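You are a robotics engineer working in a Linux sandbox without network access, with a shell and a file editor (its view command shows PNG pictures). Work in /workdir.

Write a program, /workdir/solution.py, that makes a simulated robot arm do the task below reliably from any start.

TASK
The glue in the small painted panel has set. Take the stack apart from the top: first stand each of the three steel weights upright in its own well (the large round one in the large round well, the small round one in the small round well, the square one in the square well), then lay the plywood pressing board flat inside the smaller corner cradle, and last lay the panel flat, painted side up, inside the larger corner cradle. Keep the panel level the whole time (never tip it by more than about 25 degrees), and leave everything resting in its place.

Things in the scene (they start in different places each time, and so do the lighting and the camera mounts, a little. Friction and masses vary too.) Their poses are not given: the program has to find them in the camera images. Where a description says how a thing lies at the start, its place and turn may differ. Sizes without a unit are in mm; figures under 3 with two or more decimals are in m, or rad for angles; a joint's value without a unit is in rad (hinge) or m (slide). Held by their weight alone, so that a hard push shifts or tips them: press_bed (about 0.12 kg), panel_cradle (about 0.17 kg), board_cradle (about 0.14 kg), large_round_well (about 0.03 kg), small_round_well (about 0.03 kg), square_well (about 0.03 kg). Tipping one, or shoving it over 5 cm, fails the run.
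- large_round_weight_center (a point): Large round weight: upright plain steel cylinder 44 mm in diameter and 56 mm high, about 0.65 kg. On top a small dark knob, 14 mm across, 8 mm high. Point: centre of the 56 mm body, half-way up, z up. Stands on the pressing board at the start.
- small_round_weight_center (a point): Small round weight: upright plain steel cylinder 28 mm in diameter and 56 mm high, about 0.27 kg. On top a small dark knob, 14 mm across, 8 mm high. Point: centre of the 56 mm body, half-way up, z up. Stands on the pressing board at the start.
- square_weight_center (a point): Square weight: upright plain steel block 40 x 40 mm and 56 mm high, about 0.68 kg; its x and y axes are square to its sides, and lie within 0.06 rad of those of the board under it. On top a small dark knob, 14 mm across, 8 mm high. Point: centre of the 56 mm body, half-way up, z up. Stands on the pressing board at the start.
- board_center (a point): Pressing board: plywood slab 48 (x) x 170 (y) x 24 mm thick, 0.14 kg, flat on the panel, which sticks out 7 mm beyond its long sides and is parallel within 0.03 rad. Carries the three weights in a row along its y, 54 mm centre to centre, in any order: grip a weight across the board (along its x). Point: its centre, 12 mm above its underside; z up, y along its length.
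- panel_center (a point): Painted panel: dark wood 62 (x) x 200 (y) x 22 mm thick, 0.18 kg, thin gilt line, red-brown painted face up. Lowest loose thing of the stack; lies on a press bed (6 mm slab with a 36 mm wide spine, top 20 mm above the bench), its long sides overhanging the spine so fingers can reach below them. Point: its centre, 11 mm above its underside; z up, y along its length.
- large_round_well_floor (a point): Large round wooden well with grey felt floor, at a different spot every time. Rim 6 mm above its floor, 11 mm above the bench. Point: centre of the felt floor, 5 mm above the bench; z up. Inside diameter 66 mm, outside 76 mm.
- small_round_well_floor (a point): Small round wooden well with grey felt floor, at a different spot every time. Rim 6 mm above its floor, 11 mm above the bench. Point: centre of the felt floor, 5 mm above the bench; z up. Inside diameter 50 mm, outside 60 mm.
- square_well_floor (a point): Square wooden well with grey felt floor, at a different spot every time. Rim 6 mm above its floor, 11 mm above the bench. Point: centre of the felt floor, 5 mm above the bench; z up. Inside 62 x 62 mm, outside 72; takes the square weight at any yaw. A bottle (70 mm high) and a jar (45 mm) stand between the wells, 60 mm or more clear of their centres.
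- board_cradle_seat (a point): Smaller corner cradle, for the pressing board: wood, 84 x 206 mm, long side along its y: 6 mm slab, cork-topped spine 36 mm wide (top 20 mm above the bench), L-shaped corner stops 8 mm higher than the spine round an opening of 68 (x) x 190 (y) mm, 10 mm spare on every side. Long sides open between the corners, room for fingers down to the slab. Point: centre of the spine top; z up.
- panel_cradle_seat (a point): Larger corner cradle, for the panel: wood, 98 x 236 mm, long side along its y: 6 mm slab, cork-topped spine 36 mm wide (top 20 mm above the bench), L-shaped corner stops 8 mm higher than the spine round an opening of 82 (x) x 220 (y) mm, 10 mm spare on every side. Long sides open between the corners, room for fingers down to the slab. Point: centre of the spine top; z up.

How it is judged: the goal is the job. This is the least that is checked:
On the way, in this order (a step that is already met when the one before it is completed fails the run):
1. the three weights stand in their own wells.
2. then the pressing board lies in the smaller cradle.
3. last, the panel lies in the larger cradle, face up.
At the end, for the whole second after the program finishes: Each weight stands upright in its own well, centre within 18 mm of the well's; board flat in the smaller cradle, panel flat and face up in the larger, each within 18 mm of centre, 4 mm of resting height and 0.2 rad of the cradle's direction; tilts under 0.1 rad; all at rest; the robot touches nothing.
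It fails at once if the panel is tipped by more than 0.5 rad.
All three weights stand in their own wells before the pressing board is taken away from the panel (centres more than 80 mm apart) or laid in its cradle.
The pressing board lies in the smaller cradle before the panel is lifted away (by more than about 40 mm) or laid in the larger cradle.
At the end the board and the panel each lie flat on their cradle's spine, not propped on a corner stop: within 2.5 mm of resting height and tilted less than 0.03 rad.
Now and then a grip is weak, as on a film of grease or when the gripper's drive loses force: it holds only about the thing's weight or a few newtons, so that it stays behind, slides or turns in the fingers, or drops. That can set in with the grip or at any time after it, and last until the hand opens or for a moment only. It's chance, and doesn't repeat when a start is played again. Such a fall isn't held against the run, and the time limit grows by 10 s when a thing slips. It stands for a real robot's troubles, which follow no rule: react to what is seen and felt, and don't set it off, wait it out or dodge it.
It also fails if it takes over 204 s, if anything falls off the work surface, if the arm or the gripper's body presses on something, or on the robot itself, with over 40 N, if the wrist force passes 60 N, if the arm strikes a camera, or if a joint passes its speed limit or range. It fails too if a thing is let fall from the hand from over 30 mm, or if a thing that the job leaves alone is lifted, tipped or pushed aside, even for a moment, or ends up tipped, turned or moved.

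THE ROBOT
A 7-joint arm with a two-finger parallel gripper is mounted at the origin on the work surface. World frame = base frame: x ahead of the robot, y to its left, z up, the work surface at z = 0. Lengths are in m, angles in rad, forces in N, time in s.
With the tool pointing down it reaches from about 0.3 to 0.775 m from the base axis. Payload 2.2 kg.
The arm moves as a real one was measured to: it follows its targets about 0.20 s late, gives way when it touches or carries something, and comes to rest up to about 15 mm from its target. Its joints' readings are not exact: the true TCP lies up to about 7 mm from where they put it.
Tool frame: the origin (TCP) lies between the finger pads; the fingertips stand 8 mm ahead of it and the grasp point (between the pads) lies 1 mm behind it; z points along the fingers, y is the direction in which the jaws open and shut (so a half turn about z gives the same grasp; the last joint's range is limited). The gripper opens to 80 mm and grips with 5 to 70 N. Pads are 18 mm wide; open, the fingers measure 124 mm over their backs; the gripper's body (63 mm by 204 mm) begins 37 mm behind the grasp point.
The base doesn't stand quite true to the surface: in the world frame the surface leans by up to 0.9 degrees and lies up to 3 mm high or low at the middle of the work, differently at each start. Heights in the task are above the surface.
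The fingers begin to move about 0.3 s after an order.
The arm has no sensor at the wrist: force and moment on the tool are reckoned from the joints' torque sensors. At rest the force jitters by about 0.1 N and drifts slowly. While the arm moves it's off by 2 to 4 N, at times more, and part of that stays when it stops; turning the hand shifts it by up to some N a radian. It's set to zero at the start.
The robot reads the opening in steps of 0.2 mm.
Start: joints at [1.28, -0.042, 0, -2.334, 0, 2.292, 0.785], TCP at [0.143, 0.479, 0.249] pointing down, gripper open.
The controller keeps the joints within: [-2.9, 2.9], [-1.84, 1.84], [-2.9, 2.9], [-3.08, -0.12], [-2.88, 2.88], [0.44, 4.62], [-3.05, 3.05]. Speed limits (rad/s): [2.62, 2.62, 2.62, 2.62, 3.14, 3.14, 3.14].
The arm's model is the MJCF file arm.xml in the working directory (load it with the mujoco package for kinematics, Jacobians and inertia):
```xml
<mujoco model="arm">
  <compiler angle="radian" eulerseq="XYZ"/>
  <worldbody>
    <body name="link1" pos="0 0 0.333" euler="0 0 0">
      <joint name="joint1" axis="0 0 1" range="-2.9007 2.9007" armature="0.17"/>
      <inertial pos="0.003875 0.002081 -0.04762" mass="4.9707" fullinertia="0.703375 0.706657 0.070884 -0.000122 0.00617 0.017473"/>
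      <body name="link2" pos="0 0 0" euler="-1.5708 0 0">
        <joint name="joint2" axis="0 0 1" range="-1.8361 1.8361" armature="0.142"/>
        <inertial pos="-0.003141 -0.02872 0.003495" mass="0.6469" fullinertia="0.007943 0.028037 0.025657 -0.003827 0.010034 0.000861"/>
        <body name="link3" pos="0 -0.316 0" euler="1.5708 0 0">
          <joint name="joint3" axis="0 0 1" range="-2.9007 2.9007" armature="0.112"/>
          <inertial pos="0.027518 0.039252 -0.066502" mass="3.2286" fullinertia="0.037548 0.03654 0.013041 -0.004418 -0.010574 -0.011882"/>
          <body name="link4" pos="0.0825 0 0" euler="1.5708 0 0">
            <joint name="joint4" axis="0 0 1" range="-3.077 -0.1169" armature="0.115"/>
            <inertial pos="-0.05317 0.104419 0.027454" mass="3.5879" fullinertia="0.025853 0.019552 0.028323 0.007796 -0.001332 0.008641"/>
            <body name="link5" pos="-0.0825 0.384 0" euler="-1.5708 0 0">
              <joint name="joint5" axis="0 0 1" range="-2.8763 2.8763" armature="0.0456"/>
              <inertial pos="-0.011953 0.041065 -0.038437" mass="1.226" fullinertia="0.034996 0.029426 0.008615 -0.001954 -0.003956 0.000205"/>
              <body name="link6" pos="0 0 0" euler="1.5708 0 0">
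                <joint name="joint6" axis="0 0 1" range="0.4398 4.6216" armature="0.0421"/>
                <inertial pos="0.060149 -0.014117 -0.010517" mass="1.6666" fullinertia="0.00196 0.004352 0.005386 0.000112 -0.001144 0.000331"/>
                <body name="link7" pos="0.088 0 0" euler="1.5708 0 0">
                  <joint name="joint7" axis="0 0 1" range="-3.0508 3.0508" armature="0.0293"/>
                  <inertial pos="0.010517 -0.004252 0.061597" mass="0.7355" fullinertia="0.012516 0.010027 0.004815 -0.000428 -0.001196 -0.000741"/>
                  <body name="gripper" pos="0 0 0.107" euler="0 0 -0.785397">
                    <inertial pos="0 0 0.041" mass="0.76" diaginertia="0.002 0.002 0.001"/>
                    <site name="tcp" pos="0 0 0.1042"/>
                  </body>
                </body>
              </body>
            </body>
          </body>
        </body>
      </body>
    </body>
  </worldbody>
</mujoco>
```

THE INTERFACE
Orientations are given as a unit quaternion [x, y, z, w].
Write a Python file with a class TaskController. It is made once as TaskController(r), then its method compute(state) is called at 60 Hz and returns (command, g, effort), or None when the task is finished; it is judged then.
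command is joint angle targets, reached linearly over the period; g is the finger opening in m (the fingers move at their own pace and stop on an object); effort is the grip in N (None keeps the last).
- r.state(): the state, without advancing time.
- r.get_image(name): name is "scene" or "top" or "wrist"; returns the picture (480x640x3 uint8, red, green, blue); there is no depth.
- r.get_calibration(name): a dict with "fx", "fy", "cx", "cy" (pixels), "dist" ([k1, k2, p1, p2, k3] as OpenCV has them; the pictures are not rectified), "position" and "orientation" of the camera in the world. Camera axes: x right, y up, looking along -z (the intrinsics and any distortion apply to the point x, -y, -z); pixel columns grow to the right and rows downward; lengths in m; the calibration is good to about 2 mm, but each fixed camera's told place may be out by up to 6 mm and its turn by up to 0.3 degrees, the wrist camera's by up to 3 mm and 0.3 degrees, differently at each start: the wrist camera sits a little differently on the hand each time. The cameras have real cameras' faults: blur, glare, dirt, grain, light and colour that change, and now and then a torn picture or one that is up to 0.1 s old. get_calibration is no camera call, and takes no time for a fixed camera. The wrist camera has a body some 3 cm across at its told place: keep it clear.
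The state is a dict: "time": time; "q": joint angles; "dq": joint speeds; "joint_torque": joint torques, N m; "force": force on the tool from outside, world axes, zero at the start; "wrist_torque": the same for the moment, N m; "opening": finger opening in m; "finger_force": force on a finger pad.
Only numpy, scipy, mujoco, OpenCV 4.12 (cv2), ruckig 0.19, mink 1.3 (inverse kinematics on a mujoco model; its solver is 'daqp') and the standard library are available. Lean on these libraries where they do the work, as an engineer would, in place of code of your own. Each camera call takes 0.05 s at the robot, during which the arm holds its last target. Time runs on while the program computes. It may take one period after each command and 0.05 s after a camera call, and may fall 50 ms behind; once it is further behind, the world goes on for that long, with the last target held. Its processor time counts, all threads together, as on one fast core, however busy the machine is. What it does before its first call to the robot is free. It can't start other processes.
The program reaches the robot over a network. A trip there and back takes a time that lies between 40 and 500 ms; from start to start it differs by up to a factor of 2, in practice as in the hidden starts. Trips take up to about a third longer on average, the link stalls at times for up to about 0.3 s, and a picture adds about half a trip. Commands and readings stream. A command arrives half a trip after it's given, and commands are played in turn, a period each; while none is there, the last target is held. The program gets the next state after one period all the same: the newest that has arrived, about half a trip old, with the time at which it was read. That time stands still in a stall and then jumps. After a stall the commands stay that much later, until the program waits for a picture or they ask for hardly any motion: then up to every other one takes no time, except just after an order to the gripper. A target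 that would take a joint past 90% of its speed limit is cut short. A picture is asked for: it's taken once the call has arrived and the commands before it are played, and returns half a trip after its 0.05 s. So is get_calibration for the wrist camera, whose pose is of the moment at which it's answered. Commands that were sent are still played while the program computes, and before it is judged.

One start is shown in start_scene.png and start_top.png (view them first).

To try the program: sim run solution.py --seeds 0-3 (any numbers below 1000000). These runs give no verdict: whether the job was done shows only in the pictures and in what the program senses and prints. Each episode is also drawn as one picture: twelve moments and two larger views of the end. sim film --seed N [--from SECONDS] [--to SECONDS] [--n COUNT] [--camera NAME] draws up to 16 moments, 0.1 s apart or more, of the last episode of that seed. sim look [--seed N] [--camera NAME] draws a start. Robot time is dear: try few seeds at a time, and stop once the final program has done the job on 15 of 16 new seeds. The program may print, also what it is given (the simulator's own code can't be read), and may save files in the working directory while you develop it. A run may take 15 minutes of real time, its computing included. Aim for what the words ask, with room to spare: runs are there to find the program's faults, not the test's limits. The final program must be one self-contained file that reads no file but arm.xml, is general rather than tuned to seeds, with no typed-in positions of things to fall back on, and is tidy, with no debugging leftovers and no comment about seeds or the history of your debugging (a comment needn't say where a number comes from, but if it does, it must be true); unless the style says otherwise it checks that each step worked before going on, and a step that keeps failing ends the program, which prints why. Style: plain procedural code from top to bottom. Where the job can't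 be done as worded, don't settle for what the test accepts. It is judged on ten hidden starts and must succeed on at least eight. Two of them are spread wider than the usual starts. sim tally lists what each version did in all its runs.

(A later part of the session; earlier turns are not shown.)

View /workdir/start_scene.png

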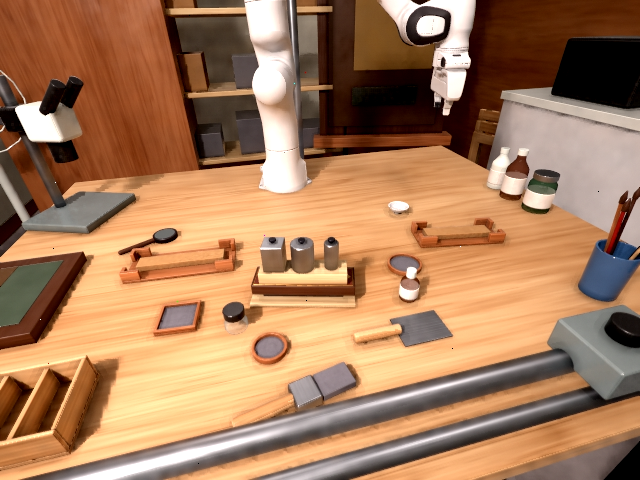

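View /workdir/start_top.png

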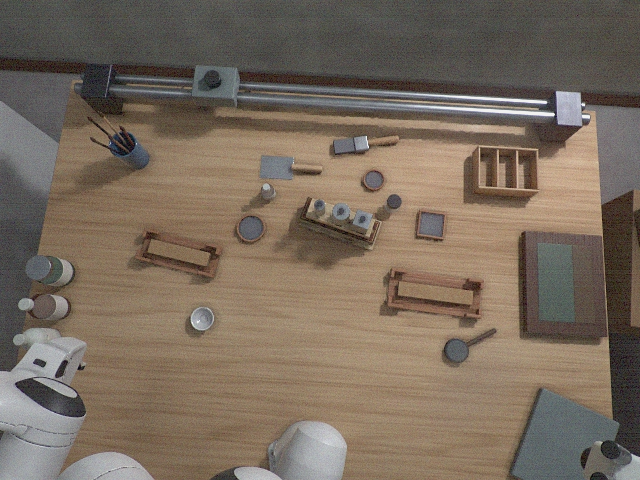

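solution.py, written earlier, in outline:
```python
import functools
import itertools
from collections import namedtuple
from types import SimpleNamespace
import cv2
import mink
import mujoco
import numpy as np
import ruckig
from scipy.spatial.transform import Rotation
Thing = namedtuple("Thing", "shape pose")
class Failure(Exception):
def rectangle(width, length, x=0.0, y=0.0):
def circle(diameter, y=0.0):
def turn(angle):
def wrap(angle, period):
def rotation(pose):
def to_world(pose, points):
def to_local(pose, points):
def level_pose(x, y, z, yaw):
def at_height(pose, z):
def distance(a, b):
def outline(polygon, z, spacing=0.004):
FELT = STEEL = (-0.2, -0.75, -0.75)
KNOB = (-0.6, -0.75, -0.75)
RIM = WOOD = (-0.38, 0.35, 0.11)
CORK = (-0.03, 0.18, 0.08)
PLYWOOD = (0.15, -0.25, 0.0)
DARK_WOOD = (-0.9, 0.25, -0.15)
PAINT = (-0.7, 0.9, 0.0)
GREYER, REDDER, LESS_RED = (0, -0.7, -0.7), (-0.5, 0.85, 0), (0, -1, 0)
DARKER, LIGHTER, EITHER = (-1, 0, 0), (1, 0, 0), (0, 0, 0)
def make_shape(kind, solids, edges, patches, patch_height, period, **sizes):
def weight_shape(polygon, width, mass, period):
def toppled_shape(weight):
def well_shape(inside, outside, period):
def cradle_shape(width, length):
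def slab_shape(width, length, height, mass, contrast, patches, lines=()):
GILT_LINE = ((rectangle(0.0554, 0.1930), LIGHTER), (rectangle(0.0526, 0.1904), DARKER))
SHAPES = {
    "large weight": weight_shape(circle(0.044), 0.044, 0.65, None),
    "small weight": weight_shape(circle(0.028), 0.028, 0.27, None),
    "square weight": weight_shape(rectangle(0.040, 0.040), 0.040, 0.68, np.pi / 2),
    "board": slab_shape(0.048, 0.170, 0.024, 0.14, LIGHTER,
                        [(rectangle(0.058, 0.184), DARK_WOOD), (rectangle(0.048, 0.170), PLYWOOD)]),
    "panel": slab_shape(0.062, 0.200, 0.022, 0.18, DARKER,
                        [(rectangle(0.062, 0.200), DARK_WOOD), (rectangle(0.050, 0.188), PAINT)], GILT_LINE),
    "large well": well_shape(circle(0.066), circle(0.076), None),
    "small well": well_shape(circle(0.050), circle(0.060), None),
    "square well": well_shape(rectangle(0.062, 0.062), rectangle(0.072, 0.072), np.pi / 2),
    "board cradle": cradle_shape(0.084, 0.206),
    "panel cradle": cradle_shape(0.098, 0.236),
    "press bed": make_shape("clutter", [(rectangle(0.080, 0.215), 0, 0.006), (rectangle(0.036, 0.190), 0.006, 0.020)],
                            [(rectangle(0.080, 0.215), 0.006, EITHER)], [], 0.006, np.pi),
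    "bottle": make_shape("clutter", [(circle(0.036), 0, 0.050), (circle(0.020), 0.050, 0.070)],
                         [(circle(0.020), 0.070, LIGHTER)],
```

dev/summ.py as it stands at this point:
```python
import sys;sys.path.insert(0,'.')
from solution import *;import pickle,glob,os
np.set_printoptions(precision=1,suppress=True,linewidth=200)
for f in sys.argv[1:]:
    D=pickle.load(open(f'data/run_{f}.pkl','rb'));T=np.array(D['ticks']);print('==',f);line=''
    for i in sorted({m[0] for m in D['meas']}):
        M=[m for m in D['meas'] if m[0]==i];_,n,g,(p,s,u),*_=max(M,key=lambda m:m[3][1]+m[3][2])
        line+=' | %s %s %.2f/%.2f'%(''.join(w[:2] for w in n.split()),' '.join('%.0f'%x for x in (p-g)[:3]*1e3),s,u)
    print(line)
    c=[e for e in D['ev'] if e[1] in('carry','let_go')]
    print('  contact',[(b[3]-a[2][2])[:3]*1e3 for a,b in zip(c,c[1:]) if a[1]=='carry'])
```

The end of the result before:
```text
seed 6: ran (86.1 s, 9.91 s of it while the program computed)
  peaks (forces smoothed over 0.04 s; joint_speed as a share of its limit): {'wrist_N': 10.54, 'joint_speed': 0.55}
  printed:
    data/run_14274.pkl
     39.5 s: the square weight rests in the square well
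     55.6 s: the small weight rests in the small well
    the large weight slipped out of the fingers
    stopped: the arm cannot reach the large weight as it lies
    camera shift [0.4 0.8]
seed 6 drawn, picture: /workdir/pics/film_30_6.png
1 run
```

```bash
cd /workdir; python dev/show.py 14274 56 90; python -c "
import cv2,numpy as np,pickle
D=pickle.load(open('data/run_14274.pkl','rb'));cv2.imwrite('pics/w.png',np.hstack([v[0][...,::-1] for v in D['views'][-3:]]))"
```

View /workdir/pics/m.png

View /workdir/pics/film_30_6.png

```text
Traceback (most recent call last):
  File "/workdir/dev/show.py", line 4, in <module>
    D=pickle.load(open(f'data/run_{sys.argv[1]}.pkl','rb'));t0,t1=(float(sys.argv[2]),float(sys.argv[3])) if len(sys.argv)>2 else (0,999)
ModuleNotFoundError: No module named 'program'
Traceback (most recent call last):
  File "<string>", line 3, in <module>
    D=pickle.load(open('data/run_14274.pkl','rb'));cv2.imwrite('pics/w.png',np.hstack([v[0][...,::-1] for v in D['views'][-3:]]))
ModuleNotFoundError: No module named 'program'
```

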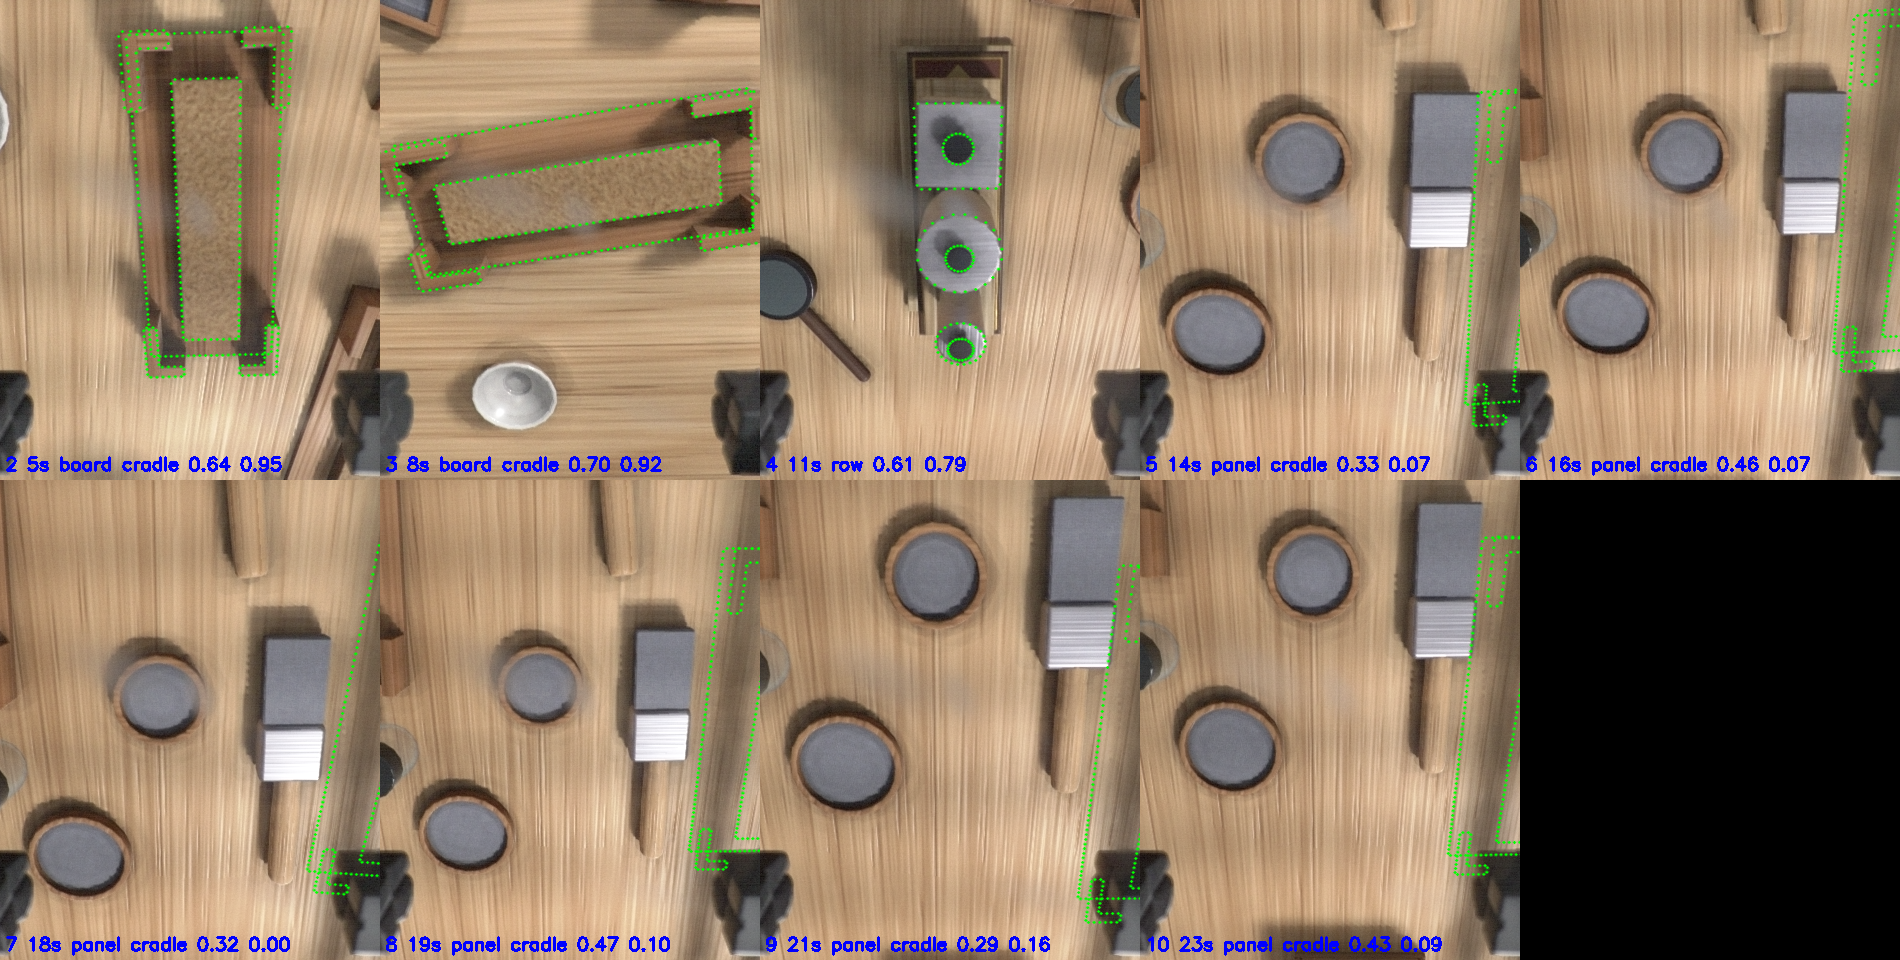

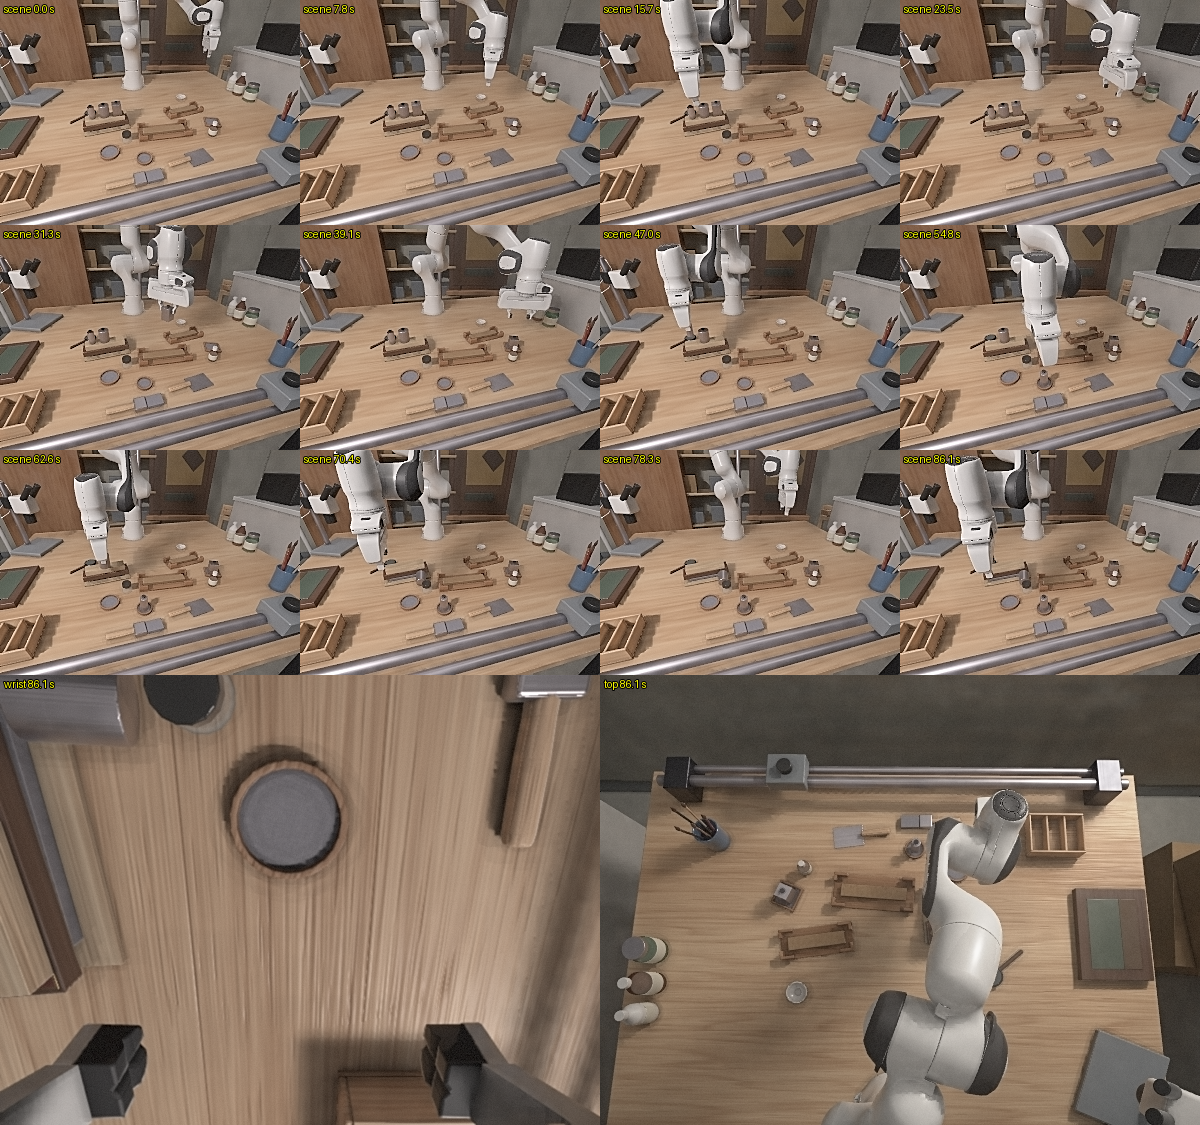

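```bash
cd /workdir; echo "from solution import *" > dev/program.py; sed -i 's#^import sys;sys.path.insert(0,..*#import sys;sys.path[:0]=["dev","."]#' dev/summ.py; python dev/show.py 14274 56 90; PYTHONPATH=dev:. python -c "
import cv2,numpy as np,pickle
D=pickle.load(open('data/run_14274.pkl','rb'));cv2.imwrite('pics/w.png',np.hstack([v[0][...,::-1] for v in D['views'][-4:-1]]))"; cp data/run_14274.pkl data/run_d1.pkl
```

View /workdir/pics/m.png

View /workdir/pics/w.png

```text
12  57.9 large weight   [ 475.8 -204.5   74.    -0.     0.     0. ] d [ -0.   -0.   -1.7 -75.7] 0.68 0.81 
13  66.9 top large weight [  646.4  -197.4     9.1 -1066.9    -0.     -0. ] d [  3.6  -0.3  -0.2 -19.7] 0.70 0.56 0.65/0.21 0.69/0.26 0.70/0.56 0.70/0.46
14  69.0 top large weight [ 640.  -189.2    9.5 -971.4   -0.    -0. ] d [-6.4  8.2  0.4 95.5] 0.70 0.44 
15  70.5 top large weight [  643.8  -193.1    11.8 -1020.1    -0.     -0. ] d [-2.6  4.3  2.7 46.8] 0.71 0.46 
16  72.5 top large weight [  644.9  -193.1     9.3 -1054.2    -0.     -0. ] d [-1.5  4.4  0.1 12.7] 0.72 0.37 
18  80.0 top large weight [ 530.3 -132.4   12.3 1521.3    0.     0. ] d [  2.2   5.3   2.9 212.3] 0.38 0.77 0.34/0.27 0.34/0.26 0.38/0.49 0.38/0.77
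19  82.2 top large weight [ 530.1 -129.8   12.1 1523.4    0.     0. ] d [-0.2  2.6 -0.1  2.2] 0.41 0.63 
20  84.0 large well     [ 644.6 -196.9    5.5    0.     0.     0. ] d [-0.2 -0.3 -1.7  0. ] 0.82 0.80 
57.9 grip ['large weight', namespace(kind='weight', solids=[(array([[ 0.,  0.],
       [ 0.,  0.],
       [ 0.,  0.],
       [ 0.,  0.],
       [ 0.,  0.],
       [ 0.,  0.],
       [ 0.,  0.],
       [-0.,  0.],
       [-0.,  0.],
       [-0.,  0.],
       [-0.,  0.],
       [-0.,  0.],
       [-0.,  0.],
       [-0., -0.],
       [-0., -0.],
       [-0., -0.],
       [-0., -0.],
       [-0., -0.],
       [-0., -0.],
       [ 0., -0.],
       [ 0., -0.],
       [ 0., -0.],
       [ 0., -0.],
       [ 0., -0.]]), 0, 0.056), (array([[ 0.,  0.],
       [ 0.,  0.],
       [ 0.,  0.],
       [ 0.,  0.],
       [ 0.,  0.],
       [ 0.,  0.],
       [ 0.,  0.],
       [-0.,  0.],
       [-0.,  0.],
       [-0.,  0.],
       [-0.,  0.],
       [-0.,  0.],
       [-0.,  0.],
       [-0., -0.],
       [-0., -0.],
       [-0., -0.],
       [-0., -0.],
       [-0., -0.],
       [-0., -0.],
       [ 0., -0.],
       [ 0., -0.],
       [ 0., -0.],
       [ 0., -0.],
       [ 0., -0.]]), 0.056, 0.064)], edges=[(array([[ 0.,  0.],
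       [ 0.,  0.],
       [ 0.,  0.],
       [ 0.,  0.],
       [ 0.,  0.],
       [ 0.,  0.],
       [ 0.,  0.],
       [-0.,  0.],
       [-0.,  0.],
       [-0.,  0.],
       [-0.,  0.],
       [-0.,  0.],
       [-0.,  0.],
       [-0., -0.],
       [-0., -0.],
       [-0., -0.],
       [-0., -0.],
       [-0., -0.],
       [-0., -0.],
       [ 0., -0.],
       [ 0., -0.],
       [ 0., -0.],
       [ 0., -0.],
       [ 0., -0.]]), 0.056, (0, -0.7, -0.7)), (array([[ 0.,  0.],
       [ 0.,  0.],
       [ 0.,  0.],
       [ 0.,  0.],
       [ 0.,  0.],
       [ 0.,  0.],
       [ 0.,  0.],
       [-0.,  0.],
       [-0.,  0.],
       [-0.,  0.],
       [-0.,  0.],
       [-0.,  0.],
       [-0.,  0.],
       [-0., -0.],
       [-0., -0.],
       [-0., -0.],
       [-0., -0.],
       [-0., -0.],
       [-0., -0.],
       [ 0., -0.],
       [ 0., -0.],
       [ 0., -0.],
       [ 0., -0.],
       [ 0., -0.]]), 0.061, (-1, 0, 0))], points=array([[ 0. ,  0. ,  0.1],
       [ 0. ,  0. ,  0.1],
       [ 0. ,  0. ,  0.1],
       [ 0. ,  0. ,  0.1],
       [ 0. ,  0. ,  0.1],
       [ 0. ,  0. ,  0.1],
       [-0. ,  0. ,  0.1],
       [-0. ,  0. ,  0.1],
       [-0. ,  0. ,  0.1],
       [-0. ,  0. ,  0.1],
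       [-0. ,  0. ,  0.1],
       [-0. ,  0. ,  0.1],
       [-0. , -0. ,  0.1],
       [-0. , -0. ,  0.1],
       [-0. , -0. ,  0.1],
       [-0. , -0. ,  0.1],
       [-0. , -0. ,  0.1],
       [-0. , -0. ,  0.1],
       [ 0. , -0. ,  0.1],
       [ 0. , -0. ,  0.1],
       [ 0. , -0. ,  0.1],
       [ 0. , -0. ,  0.1],
       [ 0. , -0. ,  0.1],
       [ 0. , -0. ,  0.1],
       [ 0. ,  0. ,  0.1],
       [ 0. ,  0. ,  0.1],
       [ 0. ,  0. ,  0.1],
       [ 0. ,  0. ,  0.1],
       [ 0. ,  0. ,  0.1],
       [ 0. ,  0. ,  0.1],
       [-0. ,  0. ,  0.1],
       [-0. ,  0. ,  0.1],
       [-0. ,  0. ,  0.1],
       [-0. ,  0. ,  0.1],
       [-0. ,  0. ,  0.1],
       [-0. ,  0. ,  0.1],
       [-0. , -0. ,  0.1],
       [-0. , -0. ,  0.1],
       [-0. , -0. ,  0.1],
       [-0. , -0. ,  0.1],
       [-0. , -0. ,  0.1],
       [-0. , -0. ,  0.1],
       [ 0. , -0. ,  0.1],
       [ 0. , -0. ,  0.1],
       [ 0. , -0. ,  0.1],
       [ 0. , -0. ,  0.1],
       [ 0. , -0. ,  0.1],
       [ 0. , -0. ,  0.1]]), directions=array([[-0.1,  1. ,  0. ],
       [-0.4,  0.9,  0. ],
       [-0.6,  0.8,  0. ],
       [-0.8,  0.6,  0. ],
       [-0.9,  0.4,  0. ],
       [-1. ,  0.1,  0. ],
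       [-1. , -0.1,  0. ],
       [-0.9, -0.4,  0. ],
       [-0.8, -0.6,  0. ],
       [-0.6, -0.8,  0. ],
       [-0.4, -0.9,  0. ],
       [-0.1, -1. ,  0. ],
       [ 0.1, -1. ,  0. ],
       [ 0.4, -0.9,  0. ],
       [ 0.6, -0.8,  0. ],
       [ 0.8, -0.6,  0. ],
       [ 0.9, -0.4,  0. ],
       [ 1. , -0.1,  0. ],
       [ 1. ,  0.1,  0. ],
       [ 0.9,  0.4,  0. ],
       [ 0.8,  0.6,  0. ],
       [ 0.6,  0.8,  0. ],
       [ 0.4,  0.9,  0. ],
       [ 0.1,  1. ,  0. ],
       [-0.1,  1. ,  0. ],
       [-0.4,  0.9,  0. ],
       [-0.6,  0.8,  0. ],
       [-0.8,  0.6,  0. ],
       [-0.9,  0.4,  0. ],
       [-1. ,  0.1,  0. ],
       [-1. , -0.1,  0. ],
       [-0.9, -0.4,  0. ],
       [-0.8, -0.6,  0. ],
       [-0.6, -0.8,  0. ],
       [-0.4, -0.9,  0. ],
       [-0.1, -1. ,  0. ],
       [ 0.1, -1. ,  0. ],
       [ 0.4, -0.9,  0. ],
       [ 0.6, -0.8,  0. ],
       [ 0.8, -0.6,  0. ],
       [ 0.9, -0.4,  0. ],
       [ 1. , -0.1,  0. ],
       [ 1. ,  0.1,  0. ],
       [ 0.9,  0.4,  0. ],
       [ 0.8,  0.6,  0. ],
       [ 0.6,  0.8,  0. ],
       [ 0.4,  0.9,  0. ],
       [ 0.1,  1. ,  0. ]]), contrasts=array([[ 0. , -0.7, -0.7],
       [ 0. , -0.7, -0.7],
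       [ 0. , -0.7, -0.7],
       [ 0. , -0.7, -0.7],
       [ 0. , -0.7, -0.7],
       [ 0. , -0.7, -0.7],
       [ 0. , -0.7, -0.7],
       [ 0. , -0.7, -0.7],
       [ 0. , -0.7, -0.7],
       [ 0. , -0.7, -0.7],
       [ 0. , -0.7, -0.7],
       [ 0. , -0.7, -0.7],
       [ 0. , -0.7, -0.7],
       [ 0. , -0.7, -0.7],
       [ 0. , -0.7, -0.7],
       [ 0. , -0.7, -0.7],
       [ 0. , -0.7, -0.7],
       [ 0. , -0.7, -0.7],
       [ 0. , -0.7, -0.7],
       [ 0. , -0.7, -0.7],
       [ 0. , -0.7, -0.7],
       [ 0. , -0.7, -0.7],
       [ 0. , -0.7, -0.7],
       [ 0. , -0.7, -0.7],
       [-1. ,  0. ,  0. ],
       [-1. ,  0. ,  0. ],
       [-1. ,  0. ,  0. ],
       [-1. ,  0. ,  0. ],
       [-1. ,  0. ,  0. ],
       [-1. ,  0. ,  0. ],
       [-1. ,  0. ,  0. ],
       [-1. ,  0. ,  0. ],
       [-1. ,  0. ,  0. ],
       [-1. ,  0. ,  0. ],
       [-1. ,  0. ,  0. ],
       [-1. ,  0. ,  0. ],
       [-1. ,  0. ,  0. ],
       [-1. ,  0. ,  0. ],
       [-1. ,  0. ,  0. ],
       [-1. ,  0. ,  0. ],
       [-1. ,  0. ,  0. ],
       [-1. ,  0. ,  0. ],
       [-1. ,  0. ,  0. ],
       [-1. ,  0. ,  0. ],
       [-1. ,  0. ,  0. ],
       [-1. ,  0. ,  0. ],
       [-1. ,  0. ,  0. ],
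       [-1. ,  0. ,  0. ]]), patches=[(array([[ 0.,  0.],
       [ 0.,  0.],
       [ 0.,  0.],
       [ 0.,  0.],
       [ 0.,  0.],
       [ 0.,  0.],
       [ 0.,  0.],
       [-0.,  0.],
       [-0.,  0.],
       [-0.,  0.],
       [-0.,  0.],
       [-0.,  0.],
       [-0.,  0.],
       [-0., -0.],
       [-0., -0.],
       [-0., -0.],
       [-0., -0.],
       [-0., -0.],
       [-0., -0.],
       [ 0., -0.],
       [ 0., -0.],
       [ 0., -0.],
       [ 0., -0.],
       [ 0., -0.]]), (-0.2, -0.75, -0.75)), (array([[ 0.,  0.],
       [ 0.,  0.],
       [ 0.,  0.],
       [ 0.,  0.],
       [ 0.,  0.],
       [ 0.,  0.],
       [ 0.,  0.],
       [-0.,  0.],
       [-0.,  0.],
       [-0.,  0.],
       [-0.,  0.],
       [-0.,  0.],
       [-0.,  0.],
       [-0., -0.],
       [-0., -0.],
       [-0., -0.],
       [-0., -0.],
       [-0., -0.],
       [-0., -0.],
       [ 0., -0.],
       [ 0., -0.],
       [ 0., -0.],
       [ 0., -0.],
       [ 0., -0.]]), (-0.6, -0.75, -0.75))], patch_height=0.058, period=None, width=0.044, height=0.056, mass=0.65), array([ 475.8, -204.5,  113. , 1646.5,    0. ,    0. ])] hand [ 475.8 -204.   209.1 1572.8   -0.6    0.9]
61.3 carry ['large weight', array([ 475.8, -204.5,  113. , 1646.5,    0. ,    0. ]), array([ 642.4, -195.9,   51.2, 1570.8,    0. ,    0. ]), np.float64(0.14269714016140658)] hand [ 475.8 -203.9  112.5 1646.6   -2.2    2.5]
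63.9 let_go [namespace(kind='weight', solids=[(array([[ 0.,  0.],
       [ 0.,  0.],
       [ 0.,  0.],
       [ 0.,  0.],
       [ 0.,  0.],
       [ 0.,  0.],
       [ 0.,  0.],
       [-0.,  0.],
       [-0.,  0.],
       [-0.,  0.],
       [-0.,  0.],
       [-0.,  0.],
       [-0.,  0.],
       [-0., -0.],
       [-0., -0.],
       [-0., -0.],
       [-0., -0.],
       [-0., -0.],
       [-0., -0.],
       [ 0., -0.],
       [ 0., -0.],
       [ 0., -0.],
       [ 0., -0.],
       [ 0., -0.]]), 0, 0.056), (array([[ 0.,  0.],
       [ 0.,  0.],
       [ 0.,  0.],
       [ 0.,  0.],
       [ 0.,  0.],
       [ 0.,  0.],
       [ 0.,  0.],
       [-0.,  0.],
       [-0.,  0.],
       [-0.,  0.],
       [-0.,  0.],
       [-0.,  0.],
       [-0.,  0.],
       [-0., -0.],
       [-0., -0.],
       [-0., -0.],
       [-0., -0.],
       [-0., -0.],
       [-0., -0.],
       [ 0., -0.],
       [ 0., -0.],
       [ 0., -0.],
       [ 0., -0.],
       [ 0., -0.]]), 0.056, 0.064)], edges=[(array([[ 0.,  0.],
       [ 0.,  0.],
       [ 0.,  0.],
       [ 0.,  0.],
       [ 0.,  0.],
       [ 0.,  0.],
       [ 0.,  0.],
       [-0.,  0.],
       [-0.,  0.],
       [-0.,  0.],
       [-0.,  0.],
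       [-0.,  0.],
       [-0.,  0.],
       [-0., -0.],
       [-0., -0.],
       [-0., -0.],
       [-0., -0.],
       [-0., -0.],
       [-0., -0.],
       [ 0., -0.],
       [ 0., -0.],
       [ 0., -0.],
       [ 0., -0.],
       [ 0., -0.]]), 0.056, (0, -0.7, -0.7)), (array([[ 0.,  0.],
       [ 0.,  0.],
       [ 0.,  0.],
       [ 0.,  0.],
       [ 0.,  0.],
       [ 0.,  0.],
       [ 0.,  0.],
       [-0.,  0.],
       [-0.,  0.],
       [-0.,  0.],
       [-0.,  0.],
       [-0.,  0.],
       [-0.,  0.],
       [-0., -0.],
       [-0., -0.],
       [-0., -0.],
       [-0., -0.],
       [-0., -0.],
       [-0., -0.],
       [ 0., -0.],
       [ 0., -0.],
       [ 0., -0.],
       [ 0., -0.],
       [ 0., -0.]]), 0.061, (-1, 0, 0))], points=array([[ 0. ,  0. ,  0.1],
       [ 0. ,  0. ,  0.1],
       [ 0. ,  0. ,  0.1],
       [ 0. ,  0. ,  0.1],
       [ 0. ,  0. ,  0.1],
       [ 0. ,  0. ,  0.1],
       [-0. ,  0. ,  0.1],
       [-0. ,  0. ,  0.1],
       [-0. ,  0. ,  0.1],
       [-0. ,  0. ,  0.1],
       [-0. ,  0. ,  0.1],
       [-0. ,  0. ,  0.1],
       [-0. , -0. ,  0.1],
       [-0. , -0. ,  0.1],
       [-0. , -0. ,  0.1],
       [-0. , -0. ,  0.1],
       [-0. , -0. ,  0.1],
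       [-0. , -0. ,  0.1],
       [ 0. , -0. ,  0.1],
       [ 0. , -0. ,  0.1],
       [ 0. , -0. ,  0.1],
       [ 0. , -0. ,  0.1],
       [ 0. , -0. ,  0.1],
       [ 0. , -0. ,  0.1],
       [ 0. ,  0. ,  0.1],
       [ 0. ,  0. ,  0.1],
       [ 0. ,  0. ,  0.1],
       [ 0. ,  0. ,  0.1],
       [ 0. ,  0. ,  0.1],
       [ 0. ,  0. ,  0.1],
       [-0. ,  0. ,  0.1],
       [-0. ,  0. ,  0.1],
       [-0. ,  0. ,  0.1],
       [-0. ,  0. ,  0.1],
       [-0. ,  0. ,  0.1],
       [-0. ,  0. ,  0.1],
       [-0. , -0. ,  0.1],
       [-0. , -0. ,  0.1],
       [-0. , -0. ,  0.1],
       [-0. , -0. ,  0.1],
       [-0. , -0. ,  0.1],
       [-0. , -0. ,  0.1],
       [ 0. , -0. ,  0.1],
       [ 0. , -0. ,  0.1],
       [ 0. , -0. ,  0.1],
       [ 0. , -0. ,  0.1],
       [ 0. , -0. ,  0.1],
       [ 0. , -0. ,  0.1]]), directions=array([[-0.1,  1. ,  0. ],
       [-0.4,  0.9,  0. ],
       [-0.6,  0.8,  0. ],
       [-0.8,  0.6,  0. ],
       [-0.9,  0.4,  0. ],
       [-1. ,  0.1,  0. ],
       [-1. , -0.1,  0. ],
       [-0.9, -0.4,  0. ],
       [-0.8, -0.6,  0. ],
       [-0.6, -0.8,  0. ],
       [-0.4, -0.9,  0. ],
       [-0.1, -1. ,  0. ],
       [ 0.1, -1. ,  0. ],
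       [ 0.4, -0.9,  0. ],
       [ 0.6, -0.8,  0. ],
       [ 0.8, -0.6,  0. ],
       [ 0.9, -0.4,  0. ],
       [ 1. , -0.1,  0. ],
       [ 1. ,  0.1,  0. ],
       [ 0.9,  0.4,  0. ],
       [ 0.8,  0.6,  0. ],
       [ 0.6,  0.8,  0. ],
       [ 0.4,  0.9,  0. ],
       [ 0.1,  1. ,  0. ],
       [-0.1,  1. ,  0. ],
       [-0.4,  0.9,  0. ],
       [-0.6,  0.8,  0. ],
       [-0.8,  0.6,  0. ],
       [-0.9,  0.4,  0. ],
       [-1. ,  0.1,  0. ],
       [-1. , -0.1,  0. ],
       [-0.9, -0.4,  0. ],
       [-0.8, -0.6,  0. ],
       [-0.6, -0.8,  0. ],
       [-0.4, -0.9,  0. ],
       [-0.1, -1. ,  0. ],
       [ 0.1, -1. ,  0. ],
       [ 0.4, -0.9,  0. ],
       [ 0.6, -0.8,  0. ],
       [ 0.8, -0.6,  0. ],
       [ 0.9, -0.4,  0. ],
       [ 1. , -0.1,  0. ],
       [ 1. ,  0.1,  0. ],
       [ 0.9,  0.4,  0. ],
       [ 0.8,  0.6,  0. ],
       [ 0.6,  0.8,  0. ],
       [ 0.4,  0.9,  0. ],
       [ 0.1,  1. ,  0. ]]), contrasts=array([[ 0. , -0.7, -0.7],
       [ 0. , -0.7, -0.7],
       [ 0. , -0.7, -0.7],
       [ 0. , -0.7, -0.7],
       [ 0. , -0.7, -0.7],
       [ 0. , -0.7, -0.7],
       [ 0. , -0.7, -0.7],
       [ 0. , -0.7, -0.7],
       [ 0. , -0.7, -0.7],
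       [ 0. , -0.7, -0.7],
       [ 0. , -0.7, -0.7],
       [ 0. , -0.7, -0.7],
       [ 0. , -0.7, -0.7],
       [ 0. , -0.7, -0.7],
       [ 0. , -0.7, -0.7],
       [ 0. , -0.7, -0.7],
       [ 0. , -0.7, -0.7],
       [ 0. , -0.7, -0.7],
       [ 0. , -0.7, -0.7],
       [ 0. , -0.7, -0.7],
       [ 0. , -0.7, -0.7],
       [ 0. , -0.7, -0.7],
       [ 0. , -0.7, -0.7],
       [ 0. , -0.7, -0.7],
       [-1. ,  0. ,  0. ],
       [-1. ,  0. ,  0. ],
       [-1. ,  0. ,  0. ],
       [-1. ,  0. ,  0. ],
       [-1. ,  0. ,  0. ],
       [-1. ,  0. ,  0. ],
       [-1. ,  0. ,  0. ],
       [-1. ,  0. ,  0. ],
       [-1. ,  0. ,  0. ],
       [-1. ,  0. ,  0. ],
       [-1. ,  0. ,  0. ],
       [-1. ,  0. ,  0. ],
       [-1. ,  0. ,  0. ],
       [-1. ,  0. ,  0. ],
       [-1. ,  0. ,  0. ],
       [-1. ,  0. ,  0. ],
       [-1. ,  0. ,  0. ],
       [-1. ,  0. ,  0. ],
       [-1. ,  0. ,  0. ],
       [-1. ,  0. ,  0. ],
       [-1. ,  0. ,  0. ],
       [-1. ,  0. ,  0. ],
       [-1. ,  0. ,  0. ],
       [-1. ,  0. ,  0. ]]), patches=[(array([[ 0.,  0.],
       [ 0.,  0.],
       [ 0.,  0.],
       [ 0.,  0.],
       [ 0.,  0.],
       [ 0.,  0.],
       [ 0.,  0.],
       [-0.,  0.],
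       [-0.,  0.],
       [-0.,  0.],
       [-0.,  0.],
       [-0.,  0.],
       [-0.,  0.],
       [-0., -0.],
       [-0., -0.],
       [-0., -0.],
       [-0., -0.],
       [-0., -0.],
       [-0., -0.],
       [ 0., -0.],
       [ 0., -0.],
       [ 0., -0.],
       [ 0., -0.],
       [ 0., -0.]]), (-0.2, -0.75, -0.75)), (array([[ 0.,  0.],
       [ 0.,  0.],
       [ 0.,  0.],
       [ 0.,  0.],
       [ 0.,  0.],
       [ 0.,  0.],
       [ 0.,  0.],
       [-0.,  0.],
       [-0.,  0.],
       [-0.,  0.],
       [-0.,  0.],
       [-0.,  0.],
       [-0.,  0.],
       [-0., -0.],
       [-0., -0.],
       [-0., -0.],
       [-0., -0.],
       [-0., -0.],
       [-0., -0.],
       [ 0., -0.],
       [ 0., -0.],
       [ 0., -0.],
       [ 0., -0.],
       [ 0., -0.]]), (-0.6, -0.75, -0.75))], patch_height=0.058, period=None, width=0.044, height=0.056, mass=0.65)] hand [ 642.5 -194.4  138.4 1574.5   -4.6    3.2]
Traceback (most recent call last):
  File "<string>", line 2, in <module>
    import cv2,numpy as np,pickle
ModuleNotFoundError: No module named 'cv2'
```

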